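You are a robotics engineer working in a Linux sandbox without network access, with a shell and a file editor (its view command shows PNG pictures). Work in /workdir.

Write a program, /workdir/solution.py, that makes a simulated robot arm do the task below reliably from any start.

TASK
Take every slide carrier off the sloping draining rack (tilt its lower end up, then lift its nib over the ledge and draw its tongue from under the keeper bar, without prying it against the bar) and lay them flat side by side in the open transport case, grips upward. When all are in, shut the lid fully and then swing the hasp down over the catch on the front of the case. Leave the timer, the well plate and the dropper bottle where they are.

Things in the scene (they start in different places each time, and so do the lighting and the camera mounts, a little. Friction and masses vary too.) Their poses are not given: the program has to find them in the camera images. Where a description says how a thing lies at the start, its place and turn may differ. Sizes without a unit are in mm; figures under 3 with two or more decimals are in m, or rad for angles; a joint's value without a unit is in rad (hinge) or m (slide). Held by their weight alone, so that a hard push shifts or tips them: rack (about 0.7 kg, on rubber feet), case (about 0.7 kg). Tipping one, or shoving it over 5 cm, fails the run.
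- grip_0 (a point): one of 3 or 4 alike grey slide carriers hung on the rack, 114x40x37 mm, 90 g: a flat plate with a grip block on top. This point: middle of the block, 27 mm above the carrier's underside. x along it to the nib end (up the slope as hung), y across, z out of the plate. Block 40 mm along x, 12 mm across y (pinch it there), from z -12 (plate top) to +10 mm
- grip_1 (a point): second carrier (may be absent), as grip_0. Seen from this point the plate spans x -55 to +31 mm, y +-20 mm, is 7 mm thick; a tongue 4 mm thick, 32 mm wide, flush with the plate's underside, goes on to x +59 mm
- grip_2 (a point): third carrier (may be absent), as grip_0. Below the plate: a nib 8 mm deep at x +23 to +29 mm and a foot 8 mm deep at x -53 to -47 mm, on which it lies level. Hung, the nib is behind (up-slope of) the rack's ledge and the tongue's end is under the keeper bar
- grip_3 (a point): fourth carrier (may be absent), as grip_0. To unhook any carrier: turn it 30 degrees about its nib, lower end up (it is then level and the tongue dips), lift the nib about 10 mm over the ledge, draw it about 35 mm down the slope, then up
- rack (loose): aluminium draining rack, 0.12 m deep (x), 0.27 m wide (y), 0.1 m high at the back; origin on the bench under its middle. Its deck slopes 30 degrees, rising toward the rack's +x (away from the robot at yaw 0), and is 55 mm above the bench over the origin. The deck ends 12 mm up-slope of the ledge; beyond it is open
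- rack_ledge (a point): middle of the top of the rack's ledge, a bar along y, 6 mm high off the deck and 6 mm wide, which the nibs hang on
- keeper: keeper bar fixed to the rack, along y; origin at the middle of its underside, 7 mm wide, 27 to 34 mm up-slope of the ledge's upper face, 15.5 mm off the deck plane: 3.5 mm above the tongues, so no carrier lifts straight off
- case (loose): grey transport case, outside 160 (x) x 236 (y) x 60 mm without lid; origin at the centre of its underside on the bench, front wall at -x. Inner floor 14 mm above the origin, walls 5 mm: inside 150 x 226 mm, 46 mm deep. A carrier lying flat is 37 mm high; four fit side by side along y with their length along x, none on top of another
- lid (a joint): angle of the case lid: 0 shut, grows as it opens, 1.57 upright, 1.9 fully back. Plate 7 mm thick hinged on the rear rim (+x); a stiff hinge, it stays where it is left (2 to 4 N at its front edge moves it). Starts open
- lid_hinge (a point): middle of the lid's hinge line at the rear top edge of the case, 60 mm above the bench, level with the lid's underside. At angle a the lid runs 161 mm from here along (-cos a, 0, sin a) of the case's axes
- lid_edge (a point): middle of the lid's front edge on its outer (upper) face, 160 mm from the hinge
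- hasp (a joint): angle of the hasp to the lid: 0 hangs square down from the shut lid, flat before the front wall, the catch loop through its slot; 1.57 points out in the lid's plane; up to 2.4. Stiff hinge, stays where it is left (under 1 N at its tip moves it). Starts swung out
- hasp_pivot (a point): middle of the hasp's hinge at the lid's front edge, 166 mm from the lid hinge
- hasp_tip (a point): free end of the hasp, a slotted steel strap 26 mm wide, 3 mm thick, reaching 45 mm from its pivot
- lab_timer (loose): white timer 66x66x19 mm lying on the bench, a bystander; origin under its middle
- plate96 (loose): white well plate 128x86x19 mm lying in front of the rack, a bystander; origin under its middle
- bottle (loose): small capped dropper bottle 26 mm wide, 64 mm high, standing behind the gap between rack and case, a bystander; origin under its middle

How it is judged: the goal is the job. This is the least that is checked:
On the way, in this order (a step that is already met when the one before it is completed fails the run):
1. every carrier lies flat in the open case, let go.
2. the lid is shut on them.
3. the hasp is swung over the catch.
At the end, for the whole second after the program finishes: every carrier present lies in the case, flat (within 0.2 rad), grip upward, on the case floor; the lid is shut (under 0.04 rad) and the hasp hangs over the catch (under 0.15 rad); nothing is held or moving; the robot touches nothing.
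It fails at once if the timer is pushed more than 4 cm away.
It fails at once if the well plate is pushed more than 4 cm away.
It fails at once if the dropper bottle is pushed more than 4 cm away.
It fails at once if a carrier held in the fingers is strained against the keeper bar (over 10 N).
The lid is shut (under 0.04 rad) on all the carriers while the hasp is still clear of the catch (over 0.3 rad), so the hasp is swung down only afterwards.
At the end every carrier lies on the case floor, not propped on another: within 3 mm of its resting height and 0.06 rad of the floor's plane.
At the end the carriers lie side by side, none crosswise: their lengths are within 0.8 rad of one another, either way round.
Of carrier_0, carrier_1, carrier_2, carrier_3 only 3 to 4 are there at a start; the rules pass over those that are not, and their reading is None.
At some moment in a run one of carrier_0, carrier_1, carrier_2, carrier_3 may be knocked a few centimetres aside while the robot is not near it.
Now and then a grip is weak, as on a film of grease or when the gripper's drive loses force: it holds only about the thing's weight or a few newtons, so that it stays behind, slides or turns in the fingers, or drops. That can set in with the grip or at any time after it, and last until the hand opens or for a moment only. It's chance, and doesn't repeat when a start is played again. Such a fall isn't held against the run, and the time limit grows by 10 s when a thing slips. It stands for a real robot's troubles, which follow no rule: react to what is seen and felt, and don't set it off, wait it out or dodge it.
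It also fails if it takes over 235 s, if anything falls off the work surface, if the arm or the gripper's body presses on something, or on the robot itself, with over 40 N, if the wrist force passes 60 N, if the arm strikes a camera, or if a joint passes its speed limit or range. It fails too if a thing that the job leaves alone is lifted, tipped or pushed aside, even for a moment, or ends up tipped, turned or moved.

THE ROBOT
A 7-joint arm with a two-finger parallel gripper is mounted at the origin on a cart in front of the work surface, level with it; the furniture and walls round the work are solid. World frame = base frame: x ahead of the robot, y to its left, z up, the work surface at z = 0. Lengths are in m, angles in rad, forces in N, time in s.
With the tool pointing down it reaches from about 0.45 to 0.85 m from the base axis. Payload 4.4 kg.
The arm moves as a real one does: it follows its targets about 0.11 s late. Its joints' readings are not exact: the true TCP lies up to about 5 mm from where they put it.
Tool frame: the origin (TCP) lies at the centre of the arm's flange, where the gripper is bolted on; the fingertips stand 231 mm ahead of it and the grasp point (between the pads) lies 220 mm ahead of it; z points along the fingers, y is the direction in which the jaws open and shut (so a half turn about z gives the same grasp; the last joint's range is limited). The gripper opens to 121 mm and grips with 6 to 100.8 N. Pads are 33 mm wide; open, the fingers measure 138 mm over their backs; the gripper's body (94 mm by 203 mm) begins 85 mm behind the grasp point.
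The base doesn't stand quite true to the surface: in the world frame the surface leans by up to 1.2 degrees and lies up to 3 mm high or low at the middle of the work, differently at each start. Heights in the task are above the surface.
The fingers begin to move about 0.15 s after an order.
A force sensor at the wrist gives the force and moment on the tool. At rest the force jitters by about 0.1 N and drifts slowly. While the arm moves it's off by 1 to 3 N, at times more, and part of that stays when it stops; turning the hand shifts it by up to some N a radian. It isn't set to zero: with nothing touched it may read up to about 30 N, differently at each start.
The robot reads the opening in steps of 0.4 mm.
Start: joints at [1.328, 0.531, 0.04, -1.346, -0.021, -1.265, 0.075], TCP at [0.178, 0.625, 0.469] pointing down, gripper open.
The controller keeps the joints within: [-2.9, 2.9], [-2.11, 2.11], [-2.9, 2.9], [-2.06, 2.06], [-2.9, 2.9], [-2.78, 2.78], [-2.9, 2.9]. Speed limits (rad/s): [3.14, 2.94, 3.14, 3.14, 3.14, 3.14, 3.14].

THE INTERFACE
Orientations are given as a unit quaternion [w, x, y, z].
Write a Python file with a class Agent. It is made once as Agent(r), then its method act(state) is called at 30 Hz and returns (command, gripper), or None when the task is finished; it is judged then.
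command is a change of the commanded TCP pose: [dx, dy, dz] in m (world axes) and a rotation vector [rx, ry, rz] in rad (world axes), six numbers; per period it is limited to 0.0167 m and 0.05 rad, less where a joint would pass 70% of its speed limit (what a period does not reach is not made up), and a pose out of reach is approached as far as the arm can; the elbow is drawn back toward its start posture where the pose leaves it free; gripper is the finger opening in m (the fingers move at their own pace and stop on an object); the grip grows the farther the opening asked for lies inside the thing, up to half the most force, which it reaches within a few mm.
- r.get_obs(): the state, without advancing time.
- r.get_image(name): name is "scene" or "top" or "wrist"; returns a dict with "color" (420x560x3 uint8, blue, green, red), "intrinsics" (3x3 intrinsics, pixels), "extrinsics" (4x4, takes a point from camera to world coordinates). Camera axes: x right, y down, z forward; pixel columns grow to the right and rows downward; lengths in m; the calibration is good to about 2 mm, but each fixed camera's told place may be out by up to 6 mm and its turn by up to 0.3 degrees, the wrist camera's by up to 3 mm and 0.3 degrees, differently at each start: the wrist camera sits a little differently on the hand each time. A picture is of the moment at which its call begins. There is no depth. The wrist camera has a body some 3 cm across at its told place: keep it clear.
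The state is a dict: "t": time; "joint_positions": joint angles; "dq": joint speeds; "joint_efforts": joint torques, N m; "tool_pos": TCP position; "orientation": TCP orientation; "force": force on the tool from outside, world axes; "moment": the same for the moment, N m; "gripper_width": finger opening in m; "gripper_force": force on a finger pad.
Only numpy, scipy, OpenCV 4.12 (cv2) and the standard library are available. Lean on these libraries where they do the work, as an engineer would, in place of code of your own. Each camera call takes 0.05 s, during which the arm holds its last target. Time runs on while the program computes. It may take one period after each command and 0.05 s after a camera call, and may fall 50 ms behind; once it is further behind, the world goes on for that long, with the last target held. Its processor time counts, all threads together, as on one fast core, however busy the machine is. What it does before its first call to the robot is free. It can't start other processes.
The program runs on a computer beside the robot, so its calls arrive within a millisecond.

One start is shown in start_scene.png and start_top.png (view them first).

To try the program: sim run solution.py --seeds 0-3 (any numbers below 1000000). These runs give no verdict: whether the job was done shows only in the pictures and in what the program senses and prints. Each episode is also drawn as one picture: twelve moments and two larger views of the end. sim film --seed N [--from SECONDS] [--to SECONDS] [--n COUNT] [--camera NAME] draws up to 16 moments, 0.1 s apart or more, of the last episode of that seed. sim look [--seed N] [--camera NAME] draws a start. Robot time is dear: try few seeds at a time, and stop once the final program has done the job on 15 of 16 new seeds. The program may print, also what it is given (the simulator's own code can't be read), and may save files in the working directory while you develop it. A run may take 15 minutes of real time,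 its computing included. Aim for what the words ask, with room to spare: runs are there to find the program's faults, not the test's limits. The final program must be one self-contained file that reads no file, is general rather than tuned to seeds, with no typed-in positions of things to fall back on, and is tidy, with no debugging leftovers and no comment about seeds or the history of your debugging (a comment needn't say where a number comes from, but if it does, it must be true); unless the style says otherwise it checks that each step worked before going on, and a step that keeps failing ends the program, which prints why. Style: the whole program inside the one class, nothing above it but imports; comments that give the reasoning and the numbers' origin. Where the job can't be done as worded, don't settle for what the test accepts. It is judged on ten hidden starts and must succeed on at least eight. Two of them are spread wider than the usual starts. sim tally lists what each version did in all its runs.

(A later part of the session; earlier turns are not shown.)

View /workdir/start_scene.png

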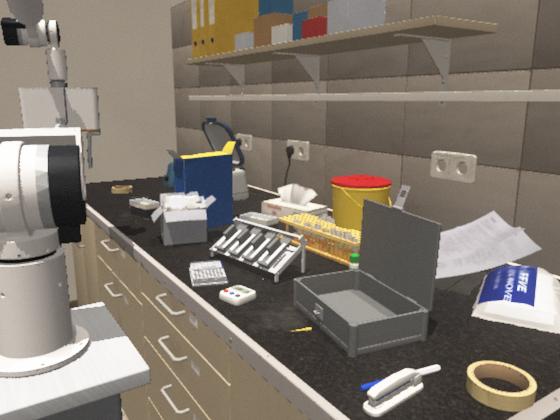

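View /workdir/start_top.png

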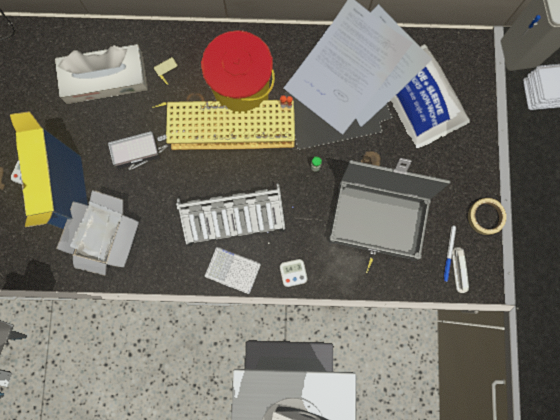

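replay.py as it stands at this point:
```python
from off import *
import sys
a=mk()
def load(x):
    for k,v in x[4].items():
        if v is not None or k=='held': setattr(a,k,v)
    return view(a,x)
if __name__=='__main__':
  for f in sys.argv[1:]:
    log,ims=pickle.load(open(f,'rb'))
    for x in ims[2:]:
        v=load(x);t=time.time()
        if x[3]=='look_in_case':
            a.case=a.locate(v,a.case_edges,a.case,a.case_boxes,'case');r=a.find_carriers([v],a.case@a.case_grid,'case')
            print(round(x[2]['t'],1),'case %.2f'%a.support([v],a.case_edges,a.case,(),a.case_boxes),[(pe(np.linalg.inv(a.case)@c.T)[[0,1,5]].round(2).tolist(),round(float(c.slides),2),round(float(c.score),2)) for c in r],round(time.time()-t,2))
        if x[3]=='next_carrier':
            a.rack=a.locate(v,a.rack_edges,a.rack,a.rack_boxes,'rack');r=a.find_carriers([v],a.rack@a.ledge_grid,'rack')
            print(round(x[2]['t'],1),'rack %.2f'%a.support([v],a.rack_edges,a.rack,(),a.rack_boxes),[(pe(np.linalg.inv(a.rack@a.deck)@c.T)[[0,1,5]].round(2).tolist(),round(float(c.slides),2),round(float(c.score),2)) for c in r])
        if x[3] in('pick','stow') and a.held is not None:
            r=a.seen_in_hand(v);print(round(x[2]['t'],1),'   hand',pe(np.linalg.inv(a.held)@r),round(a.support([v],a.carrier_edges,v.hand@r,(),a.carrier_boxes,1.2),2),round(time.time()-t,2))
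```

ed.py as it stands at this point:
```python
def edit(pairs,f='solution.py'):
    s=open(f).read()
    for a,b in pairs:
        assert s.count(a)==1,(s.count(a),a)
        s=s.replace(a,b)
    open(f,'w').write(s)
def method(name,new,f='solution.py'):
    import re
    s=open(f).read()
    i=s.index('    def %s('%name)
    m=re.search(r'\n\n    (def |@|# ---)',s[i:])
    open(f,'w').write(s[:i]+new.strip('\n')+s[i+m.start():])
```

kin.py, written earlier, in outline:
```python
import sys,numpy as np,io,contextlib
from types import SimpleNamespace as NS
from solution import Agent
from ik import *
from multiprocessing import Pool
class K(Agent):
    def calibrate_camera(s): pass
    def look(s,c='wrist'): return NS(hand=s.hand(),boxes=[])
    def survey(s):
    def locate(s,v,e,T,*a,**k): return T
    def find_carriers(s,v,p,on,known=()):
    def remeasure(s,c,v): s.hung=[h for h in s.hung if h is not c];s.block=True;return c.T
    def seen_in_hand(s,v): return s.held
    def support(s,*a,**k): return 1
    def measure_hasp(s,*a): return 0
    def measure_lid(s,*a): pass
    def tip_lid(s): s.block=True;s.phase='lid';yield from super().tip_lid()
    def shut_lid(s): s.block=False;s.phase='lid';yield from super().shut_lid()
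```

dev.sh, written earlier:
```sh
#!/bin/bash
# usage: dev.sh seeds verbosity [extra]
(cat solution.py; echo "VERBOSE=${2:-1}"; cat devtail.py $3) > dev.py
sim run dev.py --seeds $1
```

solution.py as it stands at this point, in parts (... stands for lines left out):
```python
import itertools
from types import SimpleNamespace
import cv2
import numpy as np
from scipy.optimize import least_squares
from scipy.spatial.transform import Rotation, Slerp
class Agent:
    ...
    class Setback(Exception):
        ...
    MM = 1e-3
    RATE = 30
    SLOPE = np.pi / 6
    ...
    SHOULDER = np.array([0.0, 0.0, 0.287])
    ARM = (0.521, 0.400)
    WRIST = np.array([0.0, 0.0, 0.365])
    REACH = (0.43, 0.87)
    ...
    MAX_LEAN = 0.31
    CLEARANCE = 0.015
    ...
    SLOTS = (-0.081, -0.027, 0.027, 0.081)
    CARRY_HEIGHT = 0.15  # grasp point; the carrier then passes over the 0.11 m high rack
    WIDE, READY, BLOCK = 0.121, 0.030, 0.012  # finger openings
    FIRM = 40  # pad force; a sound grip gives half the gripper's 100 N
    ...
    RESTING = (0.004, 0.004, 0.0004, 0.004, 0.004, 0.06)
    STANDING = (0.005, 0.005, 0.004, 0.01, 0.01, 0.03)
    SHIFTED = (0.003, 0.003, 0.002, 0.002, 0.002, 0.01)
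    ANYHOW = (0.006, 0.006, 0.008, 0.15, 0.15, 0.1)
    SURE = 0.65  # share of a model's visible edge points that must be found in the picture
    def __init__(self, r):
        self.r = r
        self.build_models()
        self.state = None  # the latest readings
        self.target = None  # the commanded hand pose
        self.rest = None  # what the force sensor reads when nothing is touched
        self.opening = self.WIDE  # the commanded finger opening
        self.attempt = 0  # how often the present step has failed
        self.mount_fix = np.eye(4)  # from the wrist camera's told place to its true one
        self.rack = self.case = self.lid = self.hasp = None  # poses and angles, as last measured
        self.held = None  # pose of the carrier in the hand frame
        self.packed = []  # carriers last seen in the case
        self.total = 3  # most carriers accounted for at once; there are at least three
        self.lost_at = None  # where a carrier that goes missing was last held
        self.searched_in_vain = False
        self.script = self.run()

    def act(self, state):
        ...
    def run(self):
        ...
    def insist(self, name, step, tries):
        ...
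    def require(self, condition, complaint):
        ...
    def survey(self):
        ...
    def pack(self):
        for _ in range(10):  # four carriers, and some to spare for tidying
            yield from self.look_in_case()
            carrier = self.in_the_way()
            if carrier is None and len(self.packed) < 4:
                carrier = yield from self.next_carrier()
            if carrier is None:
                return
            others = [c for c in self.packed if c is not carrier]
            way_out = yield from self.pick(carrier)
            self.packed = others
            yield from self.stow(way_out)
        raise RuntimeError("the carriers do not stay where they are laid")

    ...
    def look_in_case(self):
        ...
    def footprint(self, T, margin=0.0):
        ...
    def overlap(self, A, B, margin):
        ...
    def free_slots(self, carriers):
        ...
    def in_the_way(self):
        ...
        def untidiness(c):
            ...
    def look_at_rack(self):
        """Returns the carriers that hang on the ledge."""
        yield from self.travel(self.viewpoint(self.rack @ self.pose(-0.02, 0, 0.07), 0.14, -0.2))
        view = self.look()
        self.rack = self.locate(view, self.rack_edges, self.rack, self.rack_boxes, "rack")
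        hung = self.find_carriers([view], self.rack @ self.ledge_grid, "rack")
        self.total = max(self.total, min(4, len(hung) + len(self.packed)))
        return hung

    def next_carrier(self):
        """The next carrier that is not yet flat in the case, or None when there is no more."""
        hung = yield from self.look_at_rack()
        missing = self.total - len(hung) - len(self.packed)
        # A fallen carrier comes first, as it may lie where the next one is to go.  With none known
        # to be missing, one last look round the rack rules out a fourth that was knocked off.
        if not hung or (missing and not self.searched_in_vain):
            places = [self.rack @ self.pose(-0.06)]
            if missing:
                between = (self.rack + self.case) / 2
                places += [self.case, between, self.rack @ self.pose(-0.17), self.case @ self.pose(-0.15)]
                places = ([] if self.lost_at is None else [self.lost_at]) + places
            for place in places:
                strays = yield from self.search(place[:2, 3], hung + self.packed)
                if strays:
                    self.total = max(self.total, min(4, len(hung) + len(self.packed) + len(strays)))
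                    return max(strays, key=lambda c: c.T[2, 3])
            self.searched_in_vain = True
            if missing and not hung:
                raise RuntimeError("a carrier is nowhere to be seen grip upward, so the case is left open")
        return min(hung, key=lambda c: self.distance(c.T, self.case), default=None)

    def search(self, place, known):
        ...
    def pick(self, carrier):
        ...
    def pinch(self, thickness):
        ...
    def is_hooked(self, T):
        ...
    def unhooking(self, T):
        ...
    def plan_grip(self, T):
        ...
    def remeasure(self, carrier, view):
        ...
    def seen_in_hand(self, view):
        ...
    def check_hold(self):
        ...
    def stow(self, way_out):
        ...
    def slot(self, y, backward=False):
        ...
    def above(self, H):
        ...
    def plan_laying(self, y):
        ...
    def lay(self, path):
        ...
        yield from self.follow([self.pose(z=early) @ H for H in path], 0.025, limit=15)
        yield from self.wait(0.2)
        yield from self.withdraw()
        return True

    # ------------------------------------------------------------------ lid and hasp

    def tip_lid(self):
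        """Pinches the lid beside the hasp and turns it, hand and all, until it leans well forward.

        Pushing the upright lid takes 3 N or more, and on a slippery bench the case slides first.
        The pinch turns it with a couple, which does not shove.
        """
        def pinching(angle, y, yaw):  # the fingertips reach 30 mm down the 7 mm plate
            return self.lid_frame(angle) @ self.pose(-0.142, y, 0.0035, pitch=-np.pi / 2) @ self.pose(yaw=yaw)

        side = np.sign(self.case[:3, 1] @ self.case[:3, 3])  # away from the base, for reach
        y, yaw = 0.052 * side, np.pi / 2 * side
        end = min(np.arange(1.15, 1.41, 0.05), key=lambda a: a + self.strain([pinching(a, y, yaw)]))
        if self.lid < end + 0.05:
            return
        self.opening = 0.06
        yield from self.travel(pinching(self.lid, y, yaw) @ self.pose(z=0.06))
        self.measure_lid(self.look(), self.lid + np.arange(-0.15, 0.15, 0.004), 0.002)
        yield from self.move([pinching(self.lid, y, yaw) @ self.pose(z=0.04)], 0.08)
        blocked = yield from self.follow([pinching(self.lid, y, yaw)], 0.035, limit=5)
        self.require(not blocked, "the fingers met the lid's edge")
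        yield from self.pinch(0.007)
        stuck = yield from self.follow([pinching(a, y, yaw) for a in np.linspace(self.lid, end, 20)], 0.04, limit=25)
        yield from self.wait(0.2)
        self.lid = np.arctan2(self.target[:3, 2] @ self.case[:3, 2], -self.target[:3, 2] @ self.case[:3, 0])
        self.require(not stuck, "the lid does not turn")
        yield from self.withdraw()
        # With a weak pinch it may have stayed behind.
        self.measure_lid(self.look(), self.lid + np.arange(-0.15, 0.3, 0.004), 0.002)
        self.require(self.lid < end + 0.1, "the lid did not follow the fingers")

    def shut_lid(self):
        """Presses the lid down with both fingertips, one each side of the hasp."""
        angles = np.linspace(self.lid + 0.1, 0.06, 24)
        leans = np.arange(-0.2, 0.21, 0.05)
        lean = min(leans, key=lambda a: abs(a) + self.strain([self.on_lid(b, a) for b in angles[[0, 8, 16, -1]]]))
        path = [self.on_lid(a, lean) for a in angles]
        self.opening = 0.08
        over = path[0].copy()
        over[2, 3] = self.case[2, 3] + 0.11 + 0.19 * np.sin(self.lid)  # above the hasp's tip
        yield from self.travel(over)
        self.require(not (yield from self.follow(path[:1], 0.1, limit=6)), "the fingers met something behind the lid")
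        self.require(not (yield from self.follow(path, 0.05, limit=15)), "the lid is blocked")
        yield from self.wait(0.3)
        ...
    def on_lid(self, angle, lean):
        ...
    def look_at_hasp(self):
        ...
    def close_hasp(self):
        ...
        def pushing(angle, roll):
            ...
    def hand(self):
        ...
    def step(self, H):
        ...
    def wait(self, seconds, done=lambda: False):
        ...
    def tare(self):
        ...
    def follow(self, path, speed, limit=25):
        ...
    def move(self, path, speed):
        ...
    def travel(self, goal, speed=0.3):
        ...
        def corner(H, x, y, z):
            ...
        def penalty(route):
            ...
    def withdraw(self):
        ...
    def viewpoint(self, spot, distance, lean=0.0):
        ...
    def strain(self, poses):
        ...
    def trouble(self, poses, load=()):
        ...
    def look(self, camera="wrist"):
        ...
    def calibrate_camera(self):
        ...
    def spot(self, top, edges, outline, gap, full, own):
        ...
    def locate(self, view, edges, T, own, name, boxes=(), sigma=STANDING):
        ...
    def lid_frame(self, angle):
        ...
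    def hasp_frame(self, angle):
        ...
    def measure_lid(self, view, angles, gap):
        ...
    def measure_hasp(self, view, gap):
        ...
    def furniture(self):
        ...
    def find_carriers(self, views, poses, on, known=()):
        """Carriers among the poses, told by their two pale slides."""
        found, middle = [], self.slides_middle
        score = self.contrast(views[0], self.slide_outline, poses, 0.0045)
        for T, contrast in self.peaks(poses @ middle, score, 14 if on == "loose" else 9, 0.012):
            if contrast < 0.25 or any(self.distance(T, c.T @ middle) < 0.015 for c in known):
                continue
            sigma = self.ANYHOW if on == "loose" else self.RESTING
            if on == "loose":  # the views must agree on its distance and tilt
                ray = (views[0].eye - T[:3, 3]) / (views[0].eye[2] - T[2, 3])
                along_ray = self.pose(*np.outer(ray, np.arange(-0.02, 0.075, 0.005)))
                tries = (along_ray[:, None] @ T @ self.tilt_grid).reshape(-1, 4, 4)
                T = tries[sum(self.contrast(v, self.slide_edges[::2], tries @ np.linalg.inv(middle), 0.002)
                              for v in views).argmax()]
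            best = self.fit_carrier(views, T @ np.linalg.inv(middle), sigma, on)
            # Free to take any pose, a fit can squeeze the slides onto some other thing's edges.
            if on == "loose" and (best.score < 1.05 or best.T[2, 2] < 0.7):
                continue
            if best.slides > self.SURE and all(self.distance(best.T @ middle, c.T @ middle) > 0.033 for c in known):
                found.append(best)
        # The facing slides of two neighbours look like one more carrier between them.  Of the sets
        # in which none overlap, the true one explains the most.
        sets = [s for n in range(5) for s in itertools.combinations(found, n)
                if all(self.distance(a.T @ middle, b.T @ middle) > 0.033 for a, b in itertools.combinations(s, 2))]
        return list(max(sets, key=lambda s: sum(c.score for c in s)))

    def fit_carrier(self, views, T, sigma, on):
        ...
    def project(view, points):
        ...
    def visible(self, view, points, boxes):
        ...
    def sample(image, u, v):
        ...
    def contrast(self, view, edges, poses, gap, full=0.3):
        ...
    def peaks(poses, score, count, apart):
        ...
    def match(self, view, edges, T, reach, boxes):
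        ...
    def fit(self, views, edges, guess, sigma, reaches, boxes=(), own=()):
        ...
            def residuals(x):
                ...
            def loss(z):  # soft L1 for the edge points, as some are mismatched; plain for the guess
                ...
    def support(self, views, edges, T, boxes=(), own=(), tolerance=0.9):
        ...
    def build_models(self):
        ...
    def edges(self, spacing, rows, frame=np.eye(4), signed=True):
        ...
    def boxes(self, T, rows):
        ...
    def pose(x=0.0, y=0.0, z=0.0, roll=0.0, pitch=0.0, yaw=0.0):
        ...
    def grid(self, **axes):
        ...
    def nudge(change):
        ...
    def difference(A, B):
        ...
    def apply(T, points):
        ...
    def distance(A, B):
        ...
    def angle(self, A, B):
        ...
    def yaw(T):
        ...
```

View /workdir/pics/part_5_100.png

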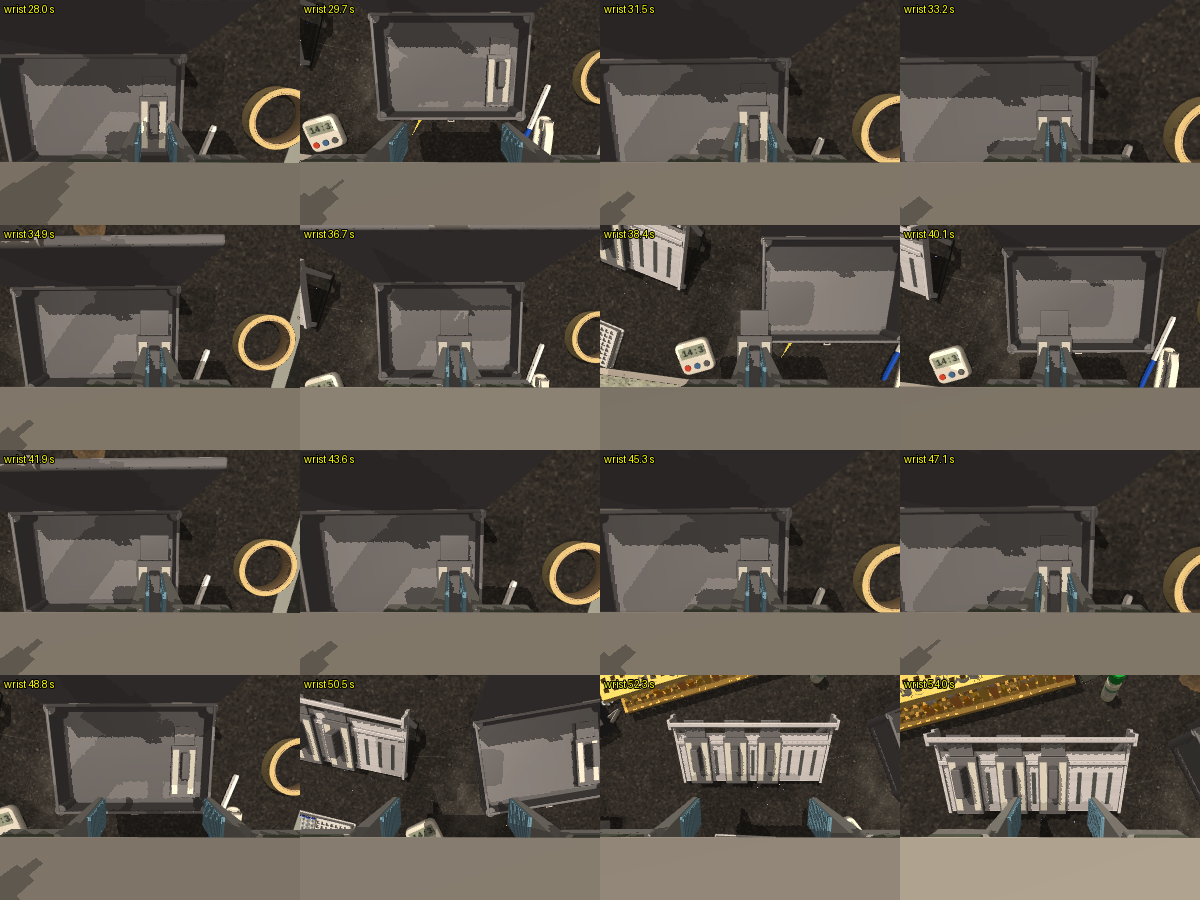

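```bash
cd /workdir && cat > stop.py <<'E'

Dev=Agent
class Agent(Dev):
    def pick(s,c):
        if s.state['t']>25: raise RuntimeError('enough')
        return (yield from super().pick(c))
    def next_carrier(s):
        if s.state['t']>25: raise RuntimeError('enough')
        return (yield from super().next_carrier())
E
./dev.sh 100 1 stop.py
```

```text
seed 100: ran (1.72 s, 0.23 s of it while the program computed)
  peaks (forces smoothed over 0.04 s; joint_speed as a share of its limit): {'wrist_N': 0.06, 'joint_speed': 0.0}
  printed:
    Traceback (most recent call last):
      File "/workdir/dev.py", line 1032, in act
        try: c=super().act(st)
               ~~~~~~~~~~~^^^^
      File "/workdir/dev.py", line 72, in act
        command = next(self.script, None)
      File "/workdir/dev.py", line 81, in run
        yield from self.insist("finding the rack and the case", self.survey, 3)
      File "/workdir/dev.py", line 94, in insist
        return (yield from step())
                ^^^^^^^^^^^^^^^^^
      File "/workdir/dev.py", line 1049, in survey
        yield from super().survey();s.say('rack',pe(s.rack),'case',pe(s.case),'lid %.2f hasp %.2f'%(s.lid,s.hasp))
        ^^^^^^^^^^^^^^^^^^^^^^^^^^^
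      File "/workdir/dev.py", line 111, in survey
        self.measure_lid(top, np.arange(1.0, 1.95, 0.005), 0.003)
        ~~~~~~~~~~~~~~~~^^^^^^^^^^^^^^^^^^^^^^^^^^^^^^^^^^^^^^^^^
      File "/workdir/dev.py", line 1068, in measure_lid
        l=s.lid;super().measure_lid(v,*a);s.say('lid %.3f -> %.3f'%(l,s.lid))
                                                ~~~~~~~~~~~~~~~~~~^~~~~~~~~~
    TypeError: must be real number, not NoneType
    Traceback (most recent call last):
      File "/workdir/dev.py", line 1032, in act
        try: c=super().act(st)
               ~~~~~~~~~~~^^^^
      File "/workdir/dev.py", line 72, in act
        command = next(self.script, None)
      File "/workdir/dev.py", line 81, in run
        yield from self.insist("finding the rack and the case", self.survey, 3)
      File "/workdir/dev.py", line 94, in insist
        return (yield from step())
                ^^^^^^^^^^^^^^^^^
      File "/workdir/dev.py", line 1049, in survey
        yield from super().survey();s.say('rack',pe(s.rack),'case',pe(s.case),'lid %.2f hasp %.2f'%(s.lid,s.hasp))
        ^^^^^^^^^^^^^^^^^^^^^^^^^^^
      File "/workdir/dev.py", line 111, in survey
        self.measure_lid(top, np.arange(1.0, 1.95, 0.005), 0.003)
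        ~~~~~~~~~~~~~~~~^^^^^^^^^^^^^^^^^^^^^^^^^^^^^^^^^^^^^^^^^
      File "/workdir/dev.py", line 1068, in measure_lid
        l=s.lid;super().measure_lid(v,*a);s.say('lid %.3f -> %.3f'%(l,s.lid))
                                                ~~~~~~~~~~~~~~~~~~^~~~~~~~~~
    TypeError: must be real number, not NoneType
    
    d/r_340505.pkl t=0.0
1 run
```

```bash
cd /workdir && sed -i "s/l=s.lid;super/l=s.lid or 0;super/" devtail.py && ./dev.sh 100 1 stop.py
```

```text
seed 100: ran (30.72 s, 1.23 s of it while the program computed)
  peaks (forces smoothed over 0.04 s; joint_speed as a share of its limit): {'wrist_N': 10.24, 'joint_speed': 0.33}
  printed:
    0.1 lid 0.000 -> 1.670
    0.1 hasp 1.59 shows 0.46 case [ 542.016 -249.706    0.002   -0.       0.       0.148]
    3.5 found rack [-23.008 -90.451  -0.004] 1.00 1.41 | [-23.074 -27.168  -0.   ] 1.00 1.45 | [-23.083  29.498   0.001] 0.99 1.43 | [-22.974  90.192   0.001] 0.99 1.44
    3.5 rack [608.429 120.39   -2.789  -0.002   0.016  -0.235] case [ 542.016 -249.706    0.002   -0.       0.       0.148] lid 1.67 hasp 1.59
    6.8 found case 
    9.2 found rack [-23.035 -90.476  -0.005] 1.00 1.45 | [-23.053 -27.146  -0.   ] 1.00 1.43 | [-23.047  29.507   0.001] 0.99 1.43 | [-23.053  93.685   0.005] 0.98 1.42
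    21.7 lay [-12.638 -80.938  46.179  -0.      0.025  -0.   ] trouble 0.00 held [ 5.47  -0.05  -4.29  -0.    -0.175  0.003]
    29.0 found case [ -8.329 -80.311  -0.005] 1.00 1.42
    Stopped: enough
    d/r_340505.pkl t=29.0
seed 100 drawn, picture: /workdir/pics/film_36_100.png
1 run
```

```bash
cd /workdir && cat > t15.py <<'E'
from replay import *
orig=Agent.fit_carrier
log,ims=pickle.load(open('d/r_340505.pkl','rb'))
x=[x for x in ims if x[3]=='look_in_case'][-1]
v=load(x);a.case=a.locate(v,a.case_edges,a.case,a.case_boxes,'case');allc=[]
def fc(s,*k): r=orig(s,*k);allc.append(r);return r
Agent.fit_carrier=fc
r=a.find_carriers([v],a.case@a.case_grid,'case')
for c in allc: print(pe(np.linalg.inv(a.case)@c.T)[[0,1,5]],round(c.slides,2),round(c.score,2),a.contrast(v,a.slide_outline,c.T[None],.0045).round(2),[round(a.support([v],e,c.T,a.furniture(),a.carrier_boxes,1.1),2) for e in (a.slide_ends,a.slide_edges)])
cv2.imwrite('m.png',np.hstack([over(a,v,[]),over(a,v,[(a.slide_edges,c.T,a.furniture()) for c in allc if c.slides>.45])]))
E
python3 t15.py
```

View /workdir/m.png

```text
[ -8.329 -80.311  -0.005] 1.0 1.42 [0.98] [np.float64(1.0), np.float64(1.0)]
[-23.797 -80.173  -0.005] 0.79 0.94 [0.68] [np.float64(0.5), np.float64(0.79)]
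[-13.703 -80.326  -3.132] 0.64 0.92 [0.57] [np.float64(0.06), np.float64(0.64)]
[  30.562 -105.214   -0.787] 0.0 0.15 [0.49] [np.float64(0.21), np.float64(0.2)]
[-37.109 -80.528  -0.094] 0.0 0.11 [0.59] [np.float64(0.11), np.float64(0.4)]
[   6.876 -107.372   -1.382] 0.0 0.06 [0.55] [np.float64(0.47), np.float64(0.26)]
[ 41.899 -60.165   1.576] 0.29 0.4 [0.44] [np.float64(0.56), np.float64(0.29)]
[ -26.383 -111.547   -1.73 ] 0.0 0.13 [0.16] [np.float64(0.25), np.float64(0.13)]
[ -7.792 -54.479  -0.01 ] 0.42 0.46 [0.39] [np.float64(0.5), np.float64(0.42)]
```

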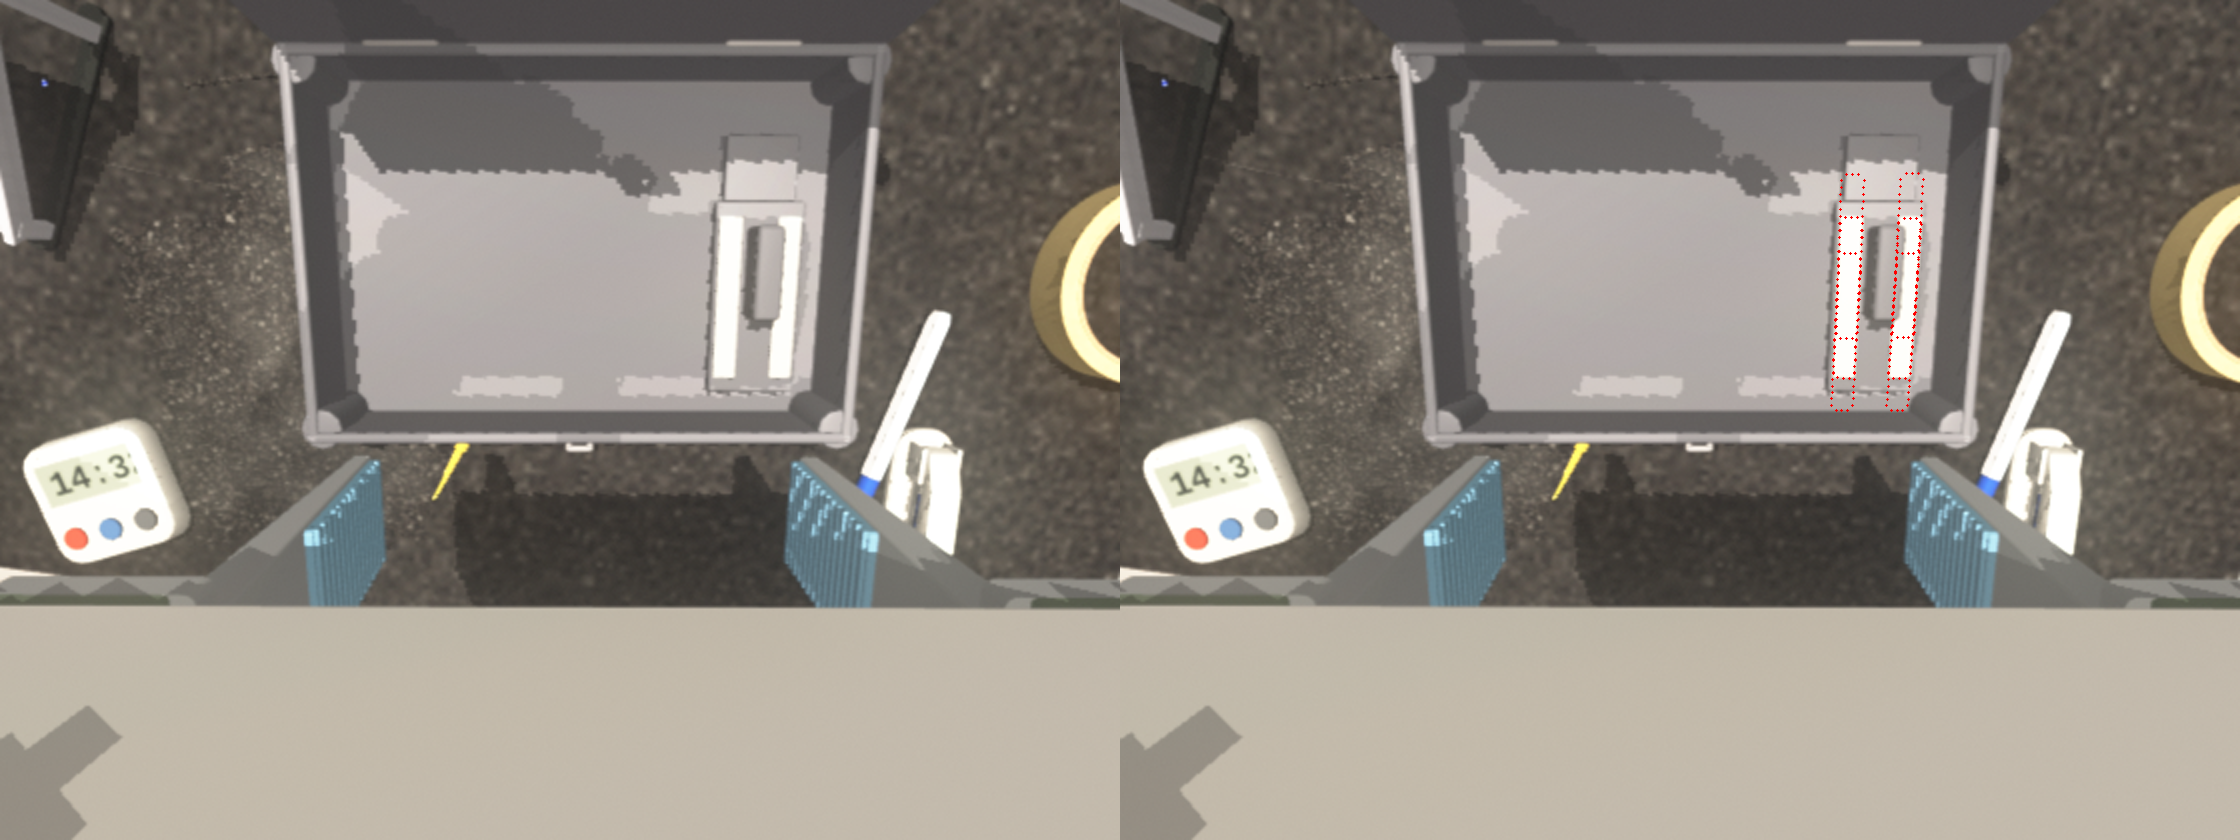

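```bash
cd /workdir && python3 - <<'E'
from ed import *
edit([
("""            if best.slides > self.SURE and all(self.distance(best.T @ middle, c.T @ middle) > 0.033 for c in known):
                found.append(best)
        # The facing slides of two neighbours look like one more carrier between them.  Of the sets
        # in which none overlap, the true one explains the most.
        sets = [s for n in range(5) for s in itertools.combinations(found, n)
                if all(self.distance(a.T @ middle, b.T @ middle) > 0.033 for a, b in itertools.combinations(s, 2))]
        return list(max(sets, key=lambda s: sum(c.score for c in s)))
""","""            if best.slides > self.SURE and not any(self.clash(best, c) for c in known):
                found.append(best)
        # The facing slides of two neighbours look like one more carrier between them, and a pose
        # slid along the slides still fits most of them.  Of the sets in which none clash, the true
        # one explains the most.
        clashes = {(i, j) for i, j in itertools.combinations(range(len(found)), 2) if self.clash(found[i], found[j])}
        sets = [s for n in range(5) for s in itertools.combinations(range(len(found)), n)
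                if clashes.isdisjoint(itertools.combinations(s, 2))]
        return [found[i] for i in max(sets, key=lambda s: sum(found[i].score for i in s))]

    def clash(self, a, b):
        \"\"\"Whether two carriers are too close for both to be real: 40 mm side by side and 63 mm
        end on is the least there can be between the middles of their slides.\"\"\"
        offset = self.difference(a.T @ self.slides_middle, b.T @ self.slides_middle)[:3]
        return np.linalg.norm(offset / (0.06, 0.033, 0.033)) < 1
"""),
("""score, 14 if on == "loose" else 9, 0.012)""","""score, 14, 0.012)"""),
("""        self.total = 3  # most carriers accounted for at once; there are at least three
""","""        self.total = 3  # most carriers seen on the rack at once; there are at least three
"""),
("""        self.total = max(self.total, min(4, len(hung) + len(self.packed)))
        return hung
""","""        self.total = max(self.total, len(hung))
        return hung
"""),
("""                    self.total = max(self.total, min(4, len(hung) + len(self.packed) + len(strays)))
""",""),
("""            if carrier is None and len(self.packed) < 4:
""","""            if carrier is None:
"""),
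("""        missing = self.total - len(hung) - len(self.packed)
""","""        count = len(hung) + len(self.packed)
        self.require(count <= 4, "there seem to be more than four carriers")
        missing = count < self.total
"""),
("""        if not hung or (missing and not self.searched_in_vain):
""","""        if count < 4 and (not hung or (missing and not self.searched_in_vain)):
"""),
])
E
python3 t15.py | head -3
cat > t16.py <<'E'
from replay import *
import glob
orig=Agent.fit_carrier
g=np.random.default_rng(0)
for f in ['d/%s.pkl'%k for k in('run0','run2','run3','run7','run8','run9','inj1','inj4','inj5','inj6','r_340505','r_374733','r_332495','r_361054')]:
    log,ims=pickle.load(open(f,'rb'));o=[];b=[0];gd=[1];tt=0
    for x in ims:
        if x[3]=='look_in_case':
            ns=[]
            for k in range(3):
                v=load(x)
                if k: v.grey=v.grey+g.normal(0,1.5,v.grey.shape).astype('f4')
                if a.held is not None: v.boxes+=a.boxes(v.hand@a.held,a.carrier_boxes)
                a.case=a.locate(v,a.case_edges,a.case,a.case_boxes,'case');allc=[]
                def fc(s,*k): r=orig(s,*k);allc.append(r);return r
                Agent.fit_carrier=fc;t=time.process_time()
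                r=a.find_carriers([v],a.case@a.case_grid,'case');gd+=[c.slides for c in r];tt=max(tt,time.process_time()-t)
                b+=[c.slides for c in allc if not any(a.clash(c,d) for d in r)];ns.append(len(r))
            o.append(''.join(map(str,ns)))
    print(f,*o,'true>=%.2f false<=%.2f'%(min(gd),max(b)),'%.2fs'%tt)
E
python3 t16.py
```

```bash
cd /workdir && cat > t17.py <<'E'
import sys;sys.argv=['kin.py','1','0.03']
import kin,numpy as np
from kin import *
o=K.follow
def f(s,path,speed,limit=25):
    st=s.strain(path)
    if st>.3: print('%.1f'%s.state['t'],sys._getframe(1).f_code.co_name,sys._getframe(2).f_code.co_name,sys._getframe(3).f_code.co_name,'strain %.1f'%st,'span',np.round([np.linalg.norm(s.apply(H,s.WRIST)-s.SHOULDER) for H in (path[0],path[-1])],3),file=sys.stderr)
    return (yield from o(s,path,speed,limit))
K.follow=f
for k in (1,2,0): print(*one(k))
E
python3 t17.py
```

```text
[ -8.329 -80.311  -0.005] 1.0 1.42 [0.98] [np.float64(1.0), np.float64(1.0)]
[-23.797 -80.173  -0.005] 0.79 0.94 [0.68] [np.float64(0.5), np.float64(0.79)]
[-13.703 -80.326  -3.132] 0.64 0.92 [0.57] [np.float64(0.06), np.float64(0.64)]
d/run0.pkl 000 111 111 222 333 true>=0.98 false<=0.32 0.65s
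d/run2.pkl 000 111 222 333 444 true>=0.84 false<=0.33 0.64s
d/run3.pkl 000 111 222 333 444 true>=0.79 false<=0.28 0.65s
d/run7.pkl 000 111 222 333 true>=1.00 false<=0.31 0.64s
d/run8.pkl 000 111 222 222 333 true>=0.94 false<=0.16 0.64s
d/run9.pkl 000 111 222 333 444 true>=0.98 false<=0.33 0.66s
d/inj1.pkl 000 000 111 222 222 222 333 true>=0.91 false<=0.43 0.65s
d/inj4.pkl 000 000 111 222 222 222 333 444 true>=0.99 false<=0.30 0.65s
d/inj5.pkl 000 000 000 111 222 222 222 333 true>=0.80 false<=0.26 0.65s
d/inj6.pkl 000 000 000 111 111 111 222 222 222 222 222 222 333 true>=0.89 false<=0.38 0.66s
d/r_340505.pkl 000 111 true>=1.00 false<=0.31 0.66s
d/r_374733.pkl 000 111 222 333 333 333 444 true>=1.00 false<=0.30 0.67s
d/r_332495.pkl 000 111 222 333 true>=0.84 false<=0.30 0.67s
d/r_361054.pkl 000 000 000 111 111 111 222 222 222 222 222 222 333 true>=0.89 false<=0.38 0.66s
```

```text
1 [0.58 0.21] -0.21 [ 0.62 -0.24] -0.04 [1.76 1.49] t 125 q2 0.16 q3 0.72 q6 0.32 q7 1.37 sp 0.59 err 0.0 room 14@83 ok
2 [0.53 0.13] 0.18 [ 0.44 -0.18] 0.12 [1.5  1.12] t 136 q2 0.11 q3 0.74 q6 0.39 q7 1.55 sp 0.42 err 0.0 room -15@14 ok
0 [0.54 0.15] -0.27 [ 0.45 -0.17] 0.08 [1.67 1.46] t 130 q2 0.15 q3 0.79 q6 0.30 q7 1.51 sp 0.49 err 0.0 room -3@15 ok
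94.9 move travel tip_lid strain 5.1 span [0.569 0.92 ]
98.6 move tip_lid tip_lid strain 4.0 span [0.91 0.91]
99.2 tip_lid tip_lid insist strain 2.1 span [0.891 0.891]
101.5 tip_lid tip_lid insist strain 2.1 span [0.891 0.616]
18.4 move travel stow strain 0.4 span [0.712 0.521]
42.7 move travel stow strain 1.8 span [0.71  0.451]
98.1 lay stow pack strain 0.3 span [0.427 0.427]
99.5 lay stow pack strain 0.3 span [0.427 0.433]
106.2 move travel tip_lid strain 1.1 span [0.61  0.639]
114.3 withdraw tip_lid tip_lid strain 1.0 span [0.489 0.489]
124.8 move travel look_at_hasp strain 0.3 span [0.542 0.542]
125.8 move travel close_hasp strain 0.3 span [0.542 0.448]
127.8 close_hasp insist run strain 0.6 span [0.427 0.427]
130.5 close_hasp insist run strain 0.3 span [0.427 0.439]
134.2 move travel look_at_hasp strain 0.3 span [0.542 0.542]
99.2 move travel tip_lid strain 1.3 span [0.6   0.715]
107.6 withdraw tip_lid tip_lid strain 0.9 span [0.505 0.505]
118.4 move travel look_at_hasp strain 0.3 span [0.542 0.542]
119.4 move travel close_hasp strain 0.3 span [0.542 0.446]
121.4 close_hasp insist run strain 0.7 span [0.426 0.427]
124.1 close_hasp insist run strain 0.3 span [0.427 0.44 ]
127.8 move travel look_at_hasp strain 0.3 span [0.542 0.542]
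```

```bash
cd /workdir && python3 - <<'E'
from ed import *
method('tip_lid','''
    def tip_lid(self):
        """Pinches the lid beside the hasp and turns it, hand and all, until it leans well forward.

        Pushing the upright lid takes 3 N or more, and on a slippery bench the case slides first.
        The pinch turns it with a couple, which does not shove.
        """
        outer = np.sign(self.case[:3, 1] @ self.case[:3, 3])  # the side further from the base

        def pinching(angle, side, lean, back=0.0):
            # The fingertips reach 30 mm down the 7 mm plate; the hand may lean away from the hasp.
            plate = self.lid_frame(angle) @ self.pose(-0.142, 0.052 * side, 0.0035, pitch=-np.pi / 2)
            return plate @ self.pose(roll=-side * lean) @ self.pose(z=back, yaw=np.pi / 2 * outer)

        def cost(end, side, lean):
            poses = [pinching(a, side, lean, back) for a in (self.lid, end) for back in (0, 0.06)]
            return end + lean + 0.05 * (side != outer) + self.strain(poses)

        options = itertools.product(np.arange(1.15, 1.41, 0.05), (1, -1), np.arange(0, 0.46, 0.075))
        end, *grip = min(options, key=lambda o: cost(*o))
        if self.lid < end + 0.05:
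            return
        self.opening = 0.06
        yield from self.travel(pinching(self.lid, *grip, 0.06))
        self.measure_lid(self.look(), self.lid + np.arange(-0.15, 0.15, 0.004), 0.002)
        yield from self.move([pinching(self.lid, *grip, 0.04)], 0.08)
        blocked = yield from self.follow([pinching(self.lid, *grip)], 0.035, limit=5)
        self.require(not blocked, "the fingers met the lid's edge")
        yield from self.pinch(0.007)
        stuck = yield from self.follow([pinching(a, *grip) for a in np.linspace(self.lid, end, 20)], 0.04, limit=25)
        yield from self.wait(0.2)
        self.lid = np.arctan2(self.target[:3, 2] @ self.case[:3, 2], -self.target[:3, 2] @ self.case[:3, 0])
        self.require(not stuck, "the lid does not turn")
        yield from self.withdraw()
        # With a weak pinch it may have stayed behind.
        self.measure_lid(self.look(), self.lid + np.arange(-0.15, 0.3, 0.004), 0.002)
        self.require(self.lid < end + 0.1, "the lid did not follow the fingers")
''')
E
python3 t17.py; python3 kin.py 40 0.03 2>&1 | cut -c1-170 | awk '{print}' > d/k.txt; grep -vc "ok$" d/k.txt; grep -v "err 0.0" d/k.txt; sed 's/.* sp \([0-9.]*\) .* room \(-*[0-9]*\)@.*/\1 \2/' d/k.txt | tr '\n' ';'
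```

```bash
cd /workdir && time (for s in $(seq 200 239); do sim look --seed $s --camera top; done) | tail -3; python3 -c "
import cv2,glob
f=sorted(glob.glob('pics/look_*'));print(len(f),f[-3:],cv2.imread(f[-1]).shape)"
```

```text
1 [0.58 0.21] -0.21 [ 0.62 -0.24] -0.04 [1.76 1.49] t 124 q2 0.25 q3 0.72 q6 0.32 q7 2.11 sp 0.51 err 0.0 room 14@83 ok
2 [0.53 0.13] 0.18 [ 0.44 -0.18] 0.12 [1.5  1.12] t 136 q2 0.11 q3 0.74 q6 0.39 q7 1.55 sp 0.42 err 0.0 room -15@14 ok
0 [0.54 0.15] -0.27 [ 0.45 -0.17] 0.08 [1.67 1.46] t 130 q2 0.15 q3 0.79 q6 0.30 q7 1.51 sp 0.49 err 0.0 room -3@15 ok
0
0.49 -3;0.51 14;0.42 -15;0.51 16;0.29 12;0.34 12;0.29 10;0.56 12;0.45 13;0.47 12;0.30 10;0.51 1;0.47 14;0.53 14;0.39 14;0.35 16;0.43 15;0.35 13;0.30 14;0.40 15;0.52 11;0.45 11;0.51 14;0.48 9;0.51 13;0.56 14;0.34 12;0.58 12;0.31 17;0.53 12;0.52 15;0.50 12;0.51 15;0.39 19;0.53 13;0.50 14;0.48 9;0.45 9;0.39 17;0.53 11;
18.4 move travel stow strain 0.4 span [0.712 0.521]
42.7 move travel stow strain 1.8 span [0.71  0.451]
98.1 lay stow pack strain 0.3 span [0.427 0.427]
99.5 lay stow pack strain 0.3 span [0.427 0.433]
106.2 move travel tip_lid strain 1.1 span [0.61  0.667]
124.8 move travel look_at_hasp strain 0.3 span [0.542 0.542]
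125.7 move travel close_hasp strain 0.3 span [0.542 0.448]
127.7 close_hasp insist run strain 0.6 span [0.427 0.427]
130.4 close_hasp insist run strain 0.3 span [0.427 0.439]
134.1 move travel look_at_hasp strain 0.3 span [0.542 0.542]
99.2 move travel tip_lid strain 1.3 span [0.6   0.715]
118.4 move travel look_at_hasp strain 0.3 span [0.542 0.542]
119.3 move travel close_hasp strain 0.3 span [0.542 0.446]
121.4 close_hasp insist run strain 0.7 span [0.426 0.427]
124.1 close_hasp insist run strain 0.3 span [0.427 0.44 ]
127.8 move travel look_at_hasp strain 0.3 span [0.542 0.542]
```

```text
picture: /workdir/pics/look_46.png
picture: /workdir/pics/look_47.png
picture: /workdir/pics/look_48.png
48 ['pics/look_7.png', 'pics/look_8.png', 'pics/look_9.png'] (420, 560, 3)

real	1m3.063s
user	0m0.786s
sys	0m0.251s
```

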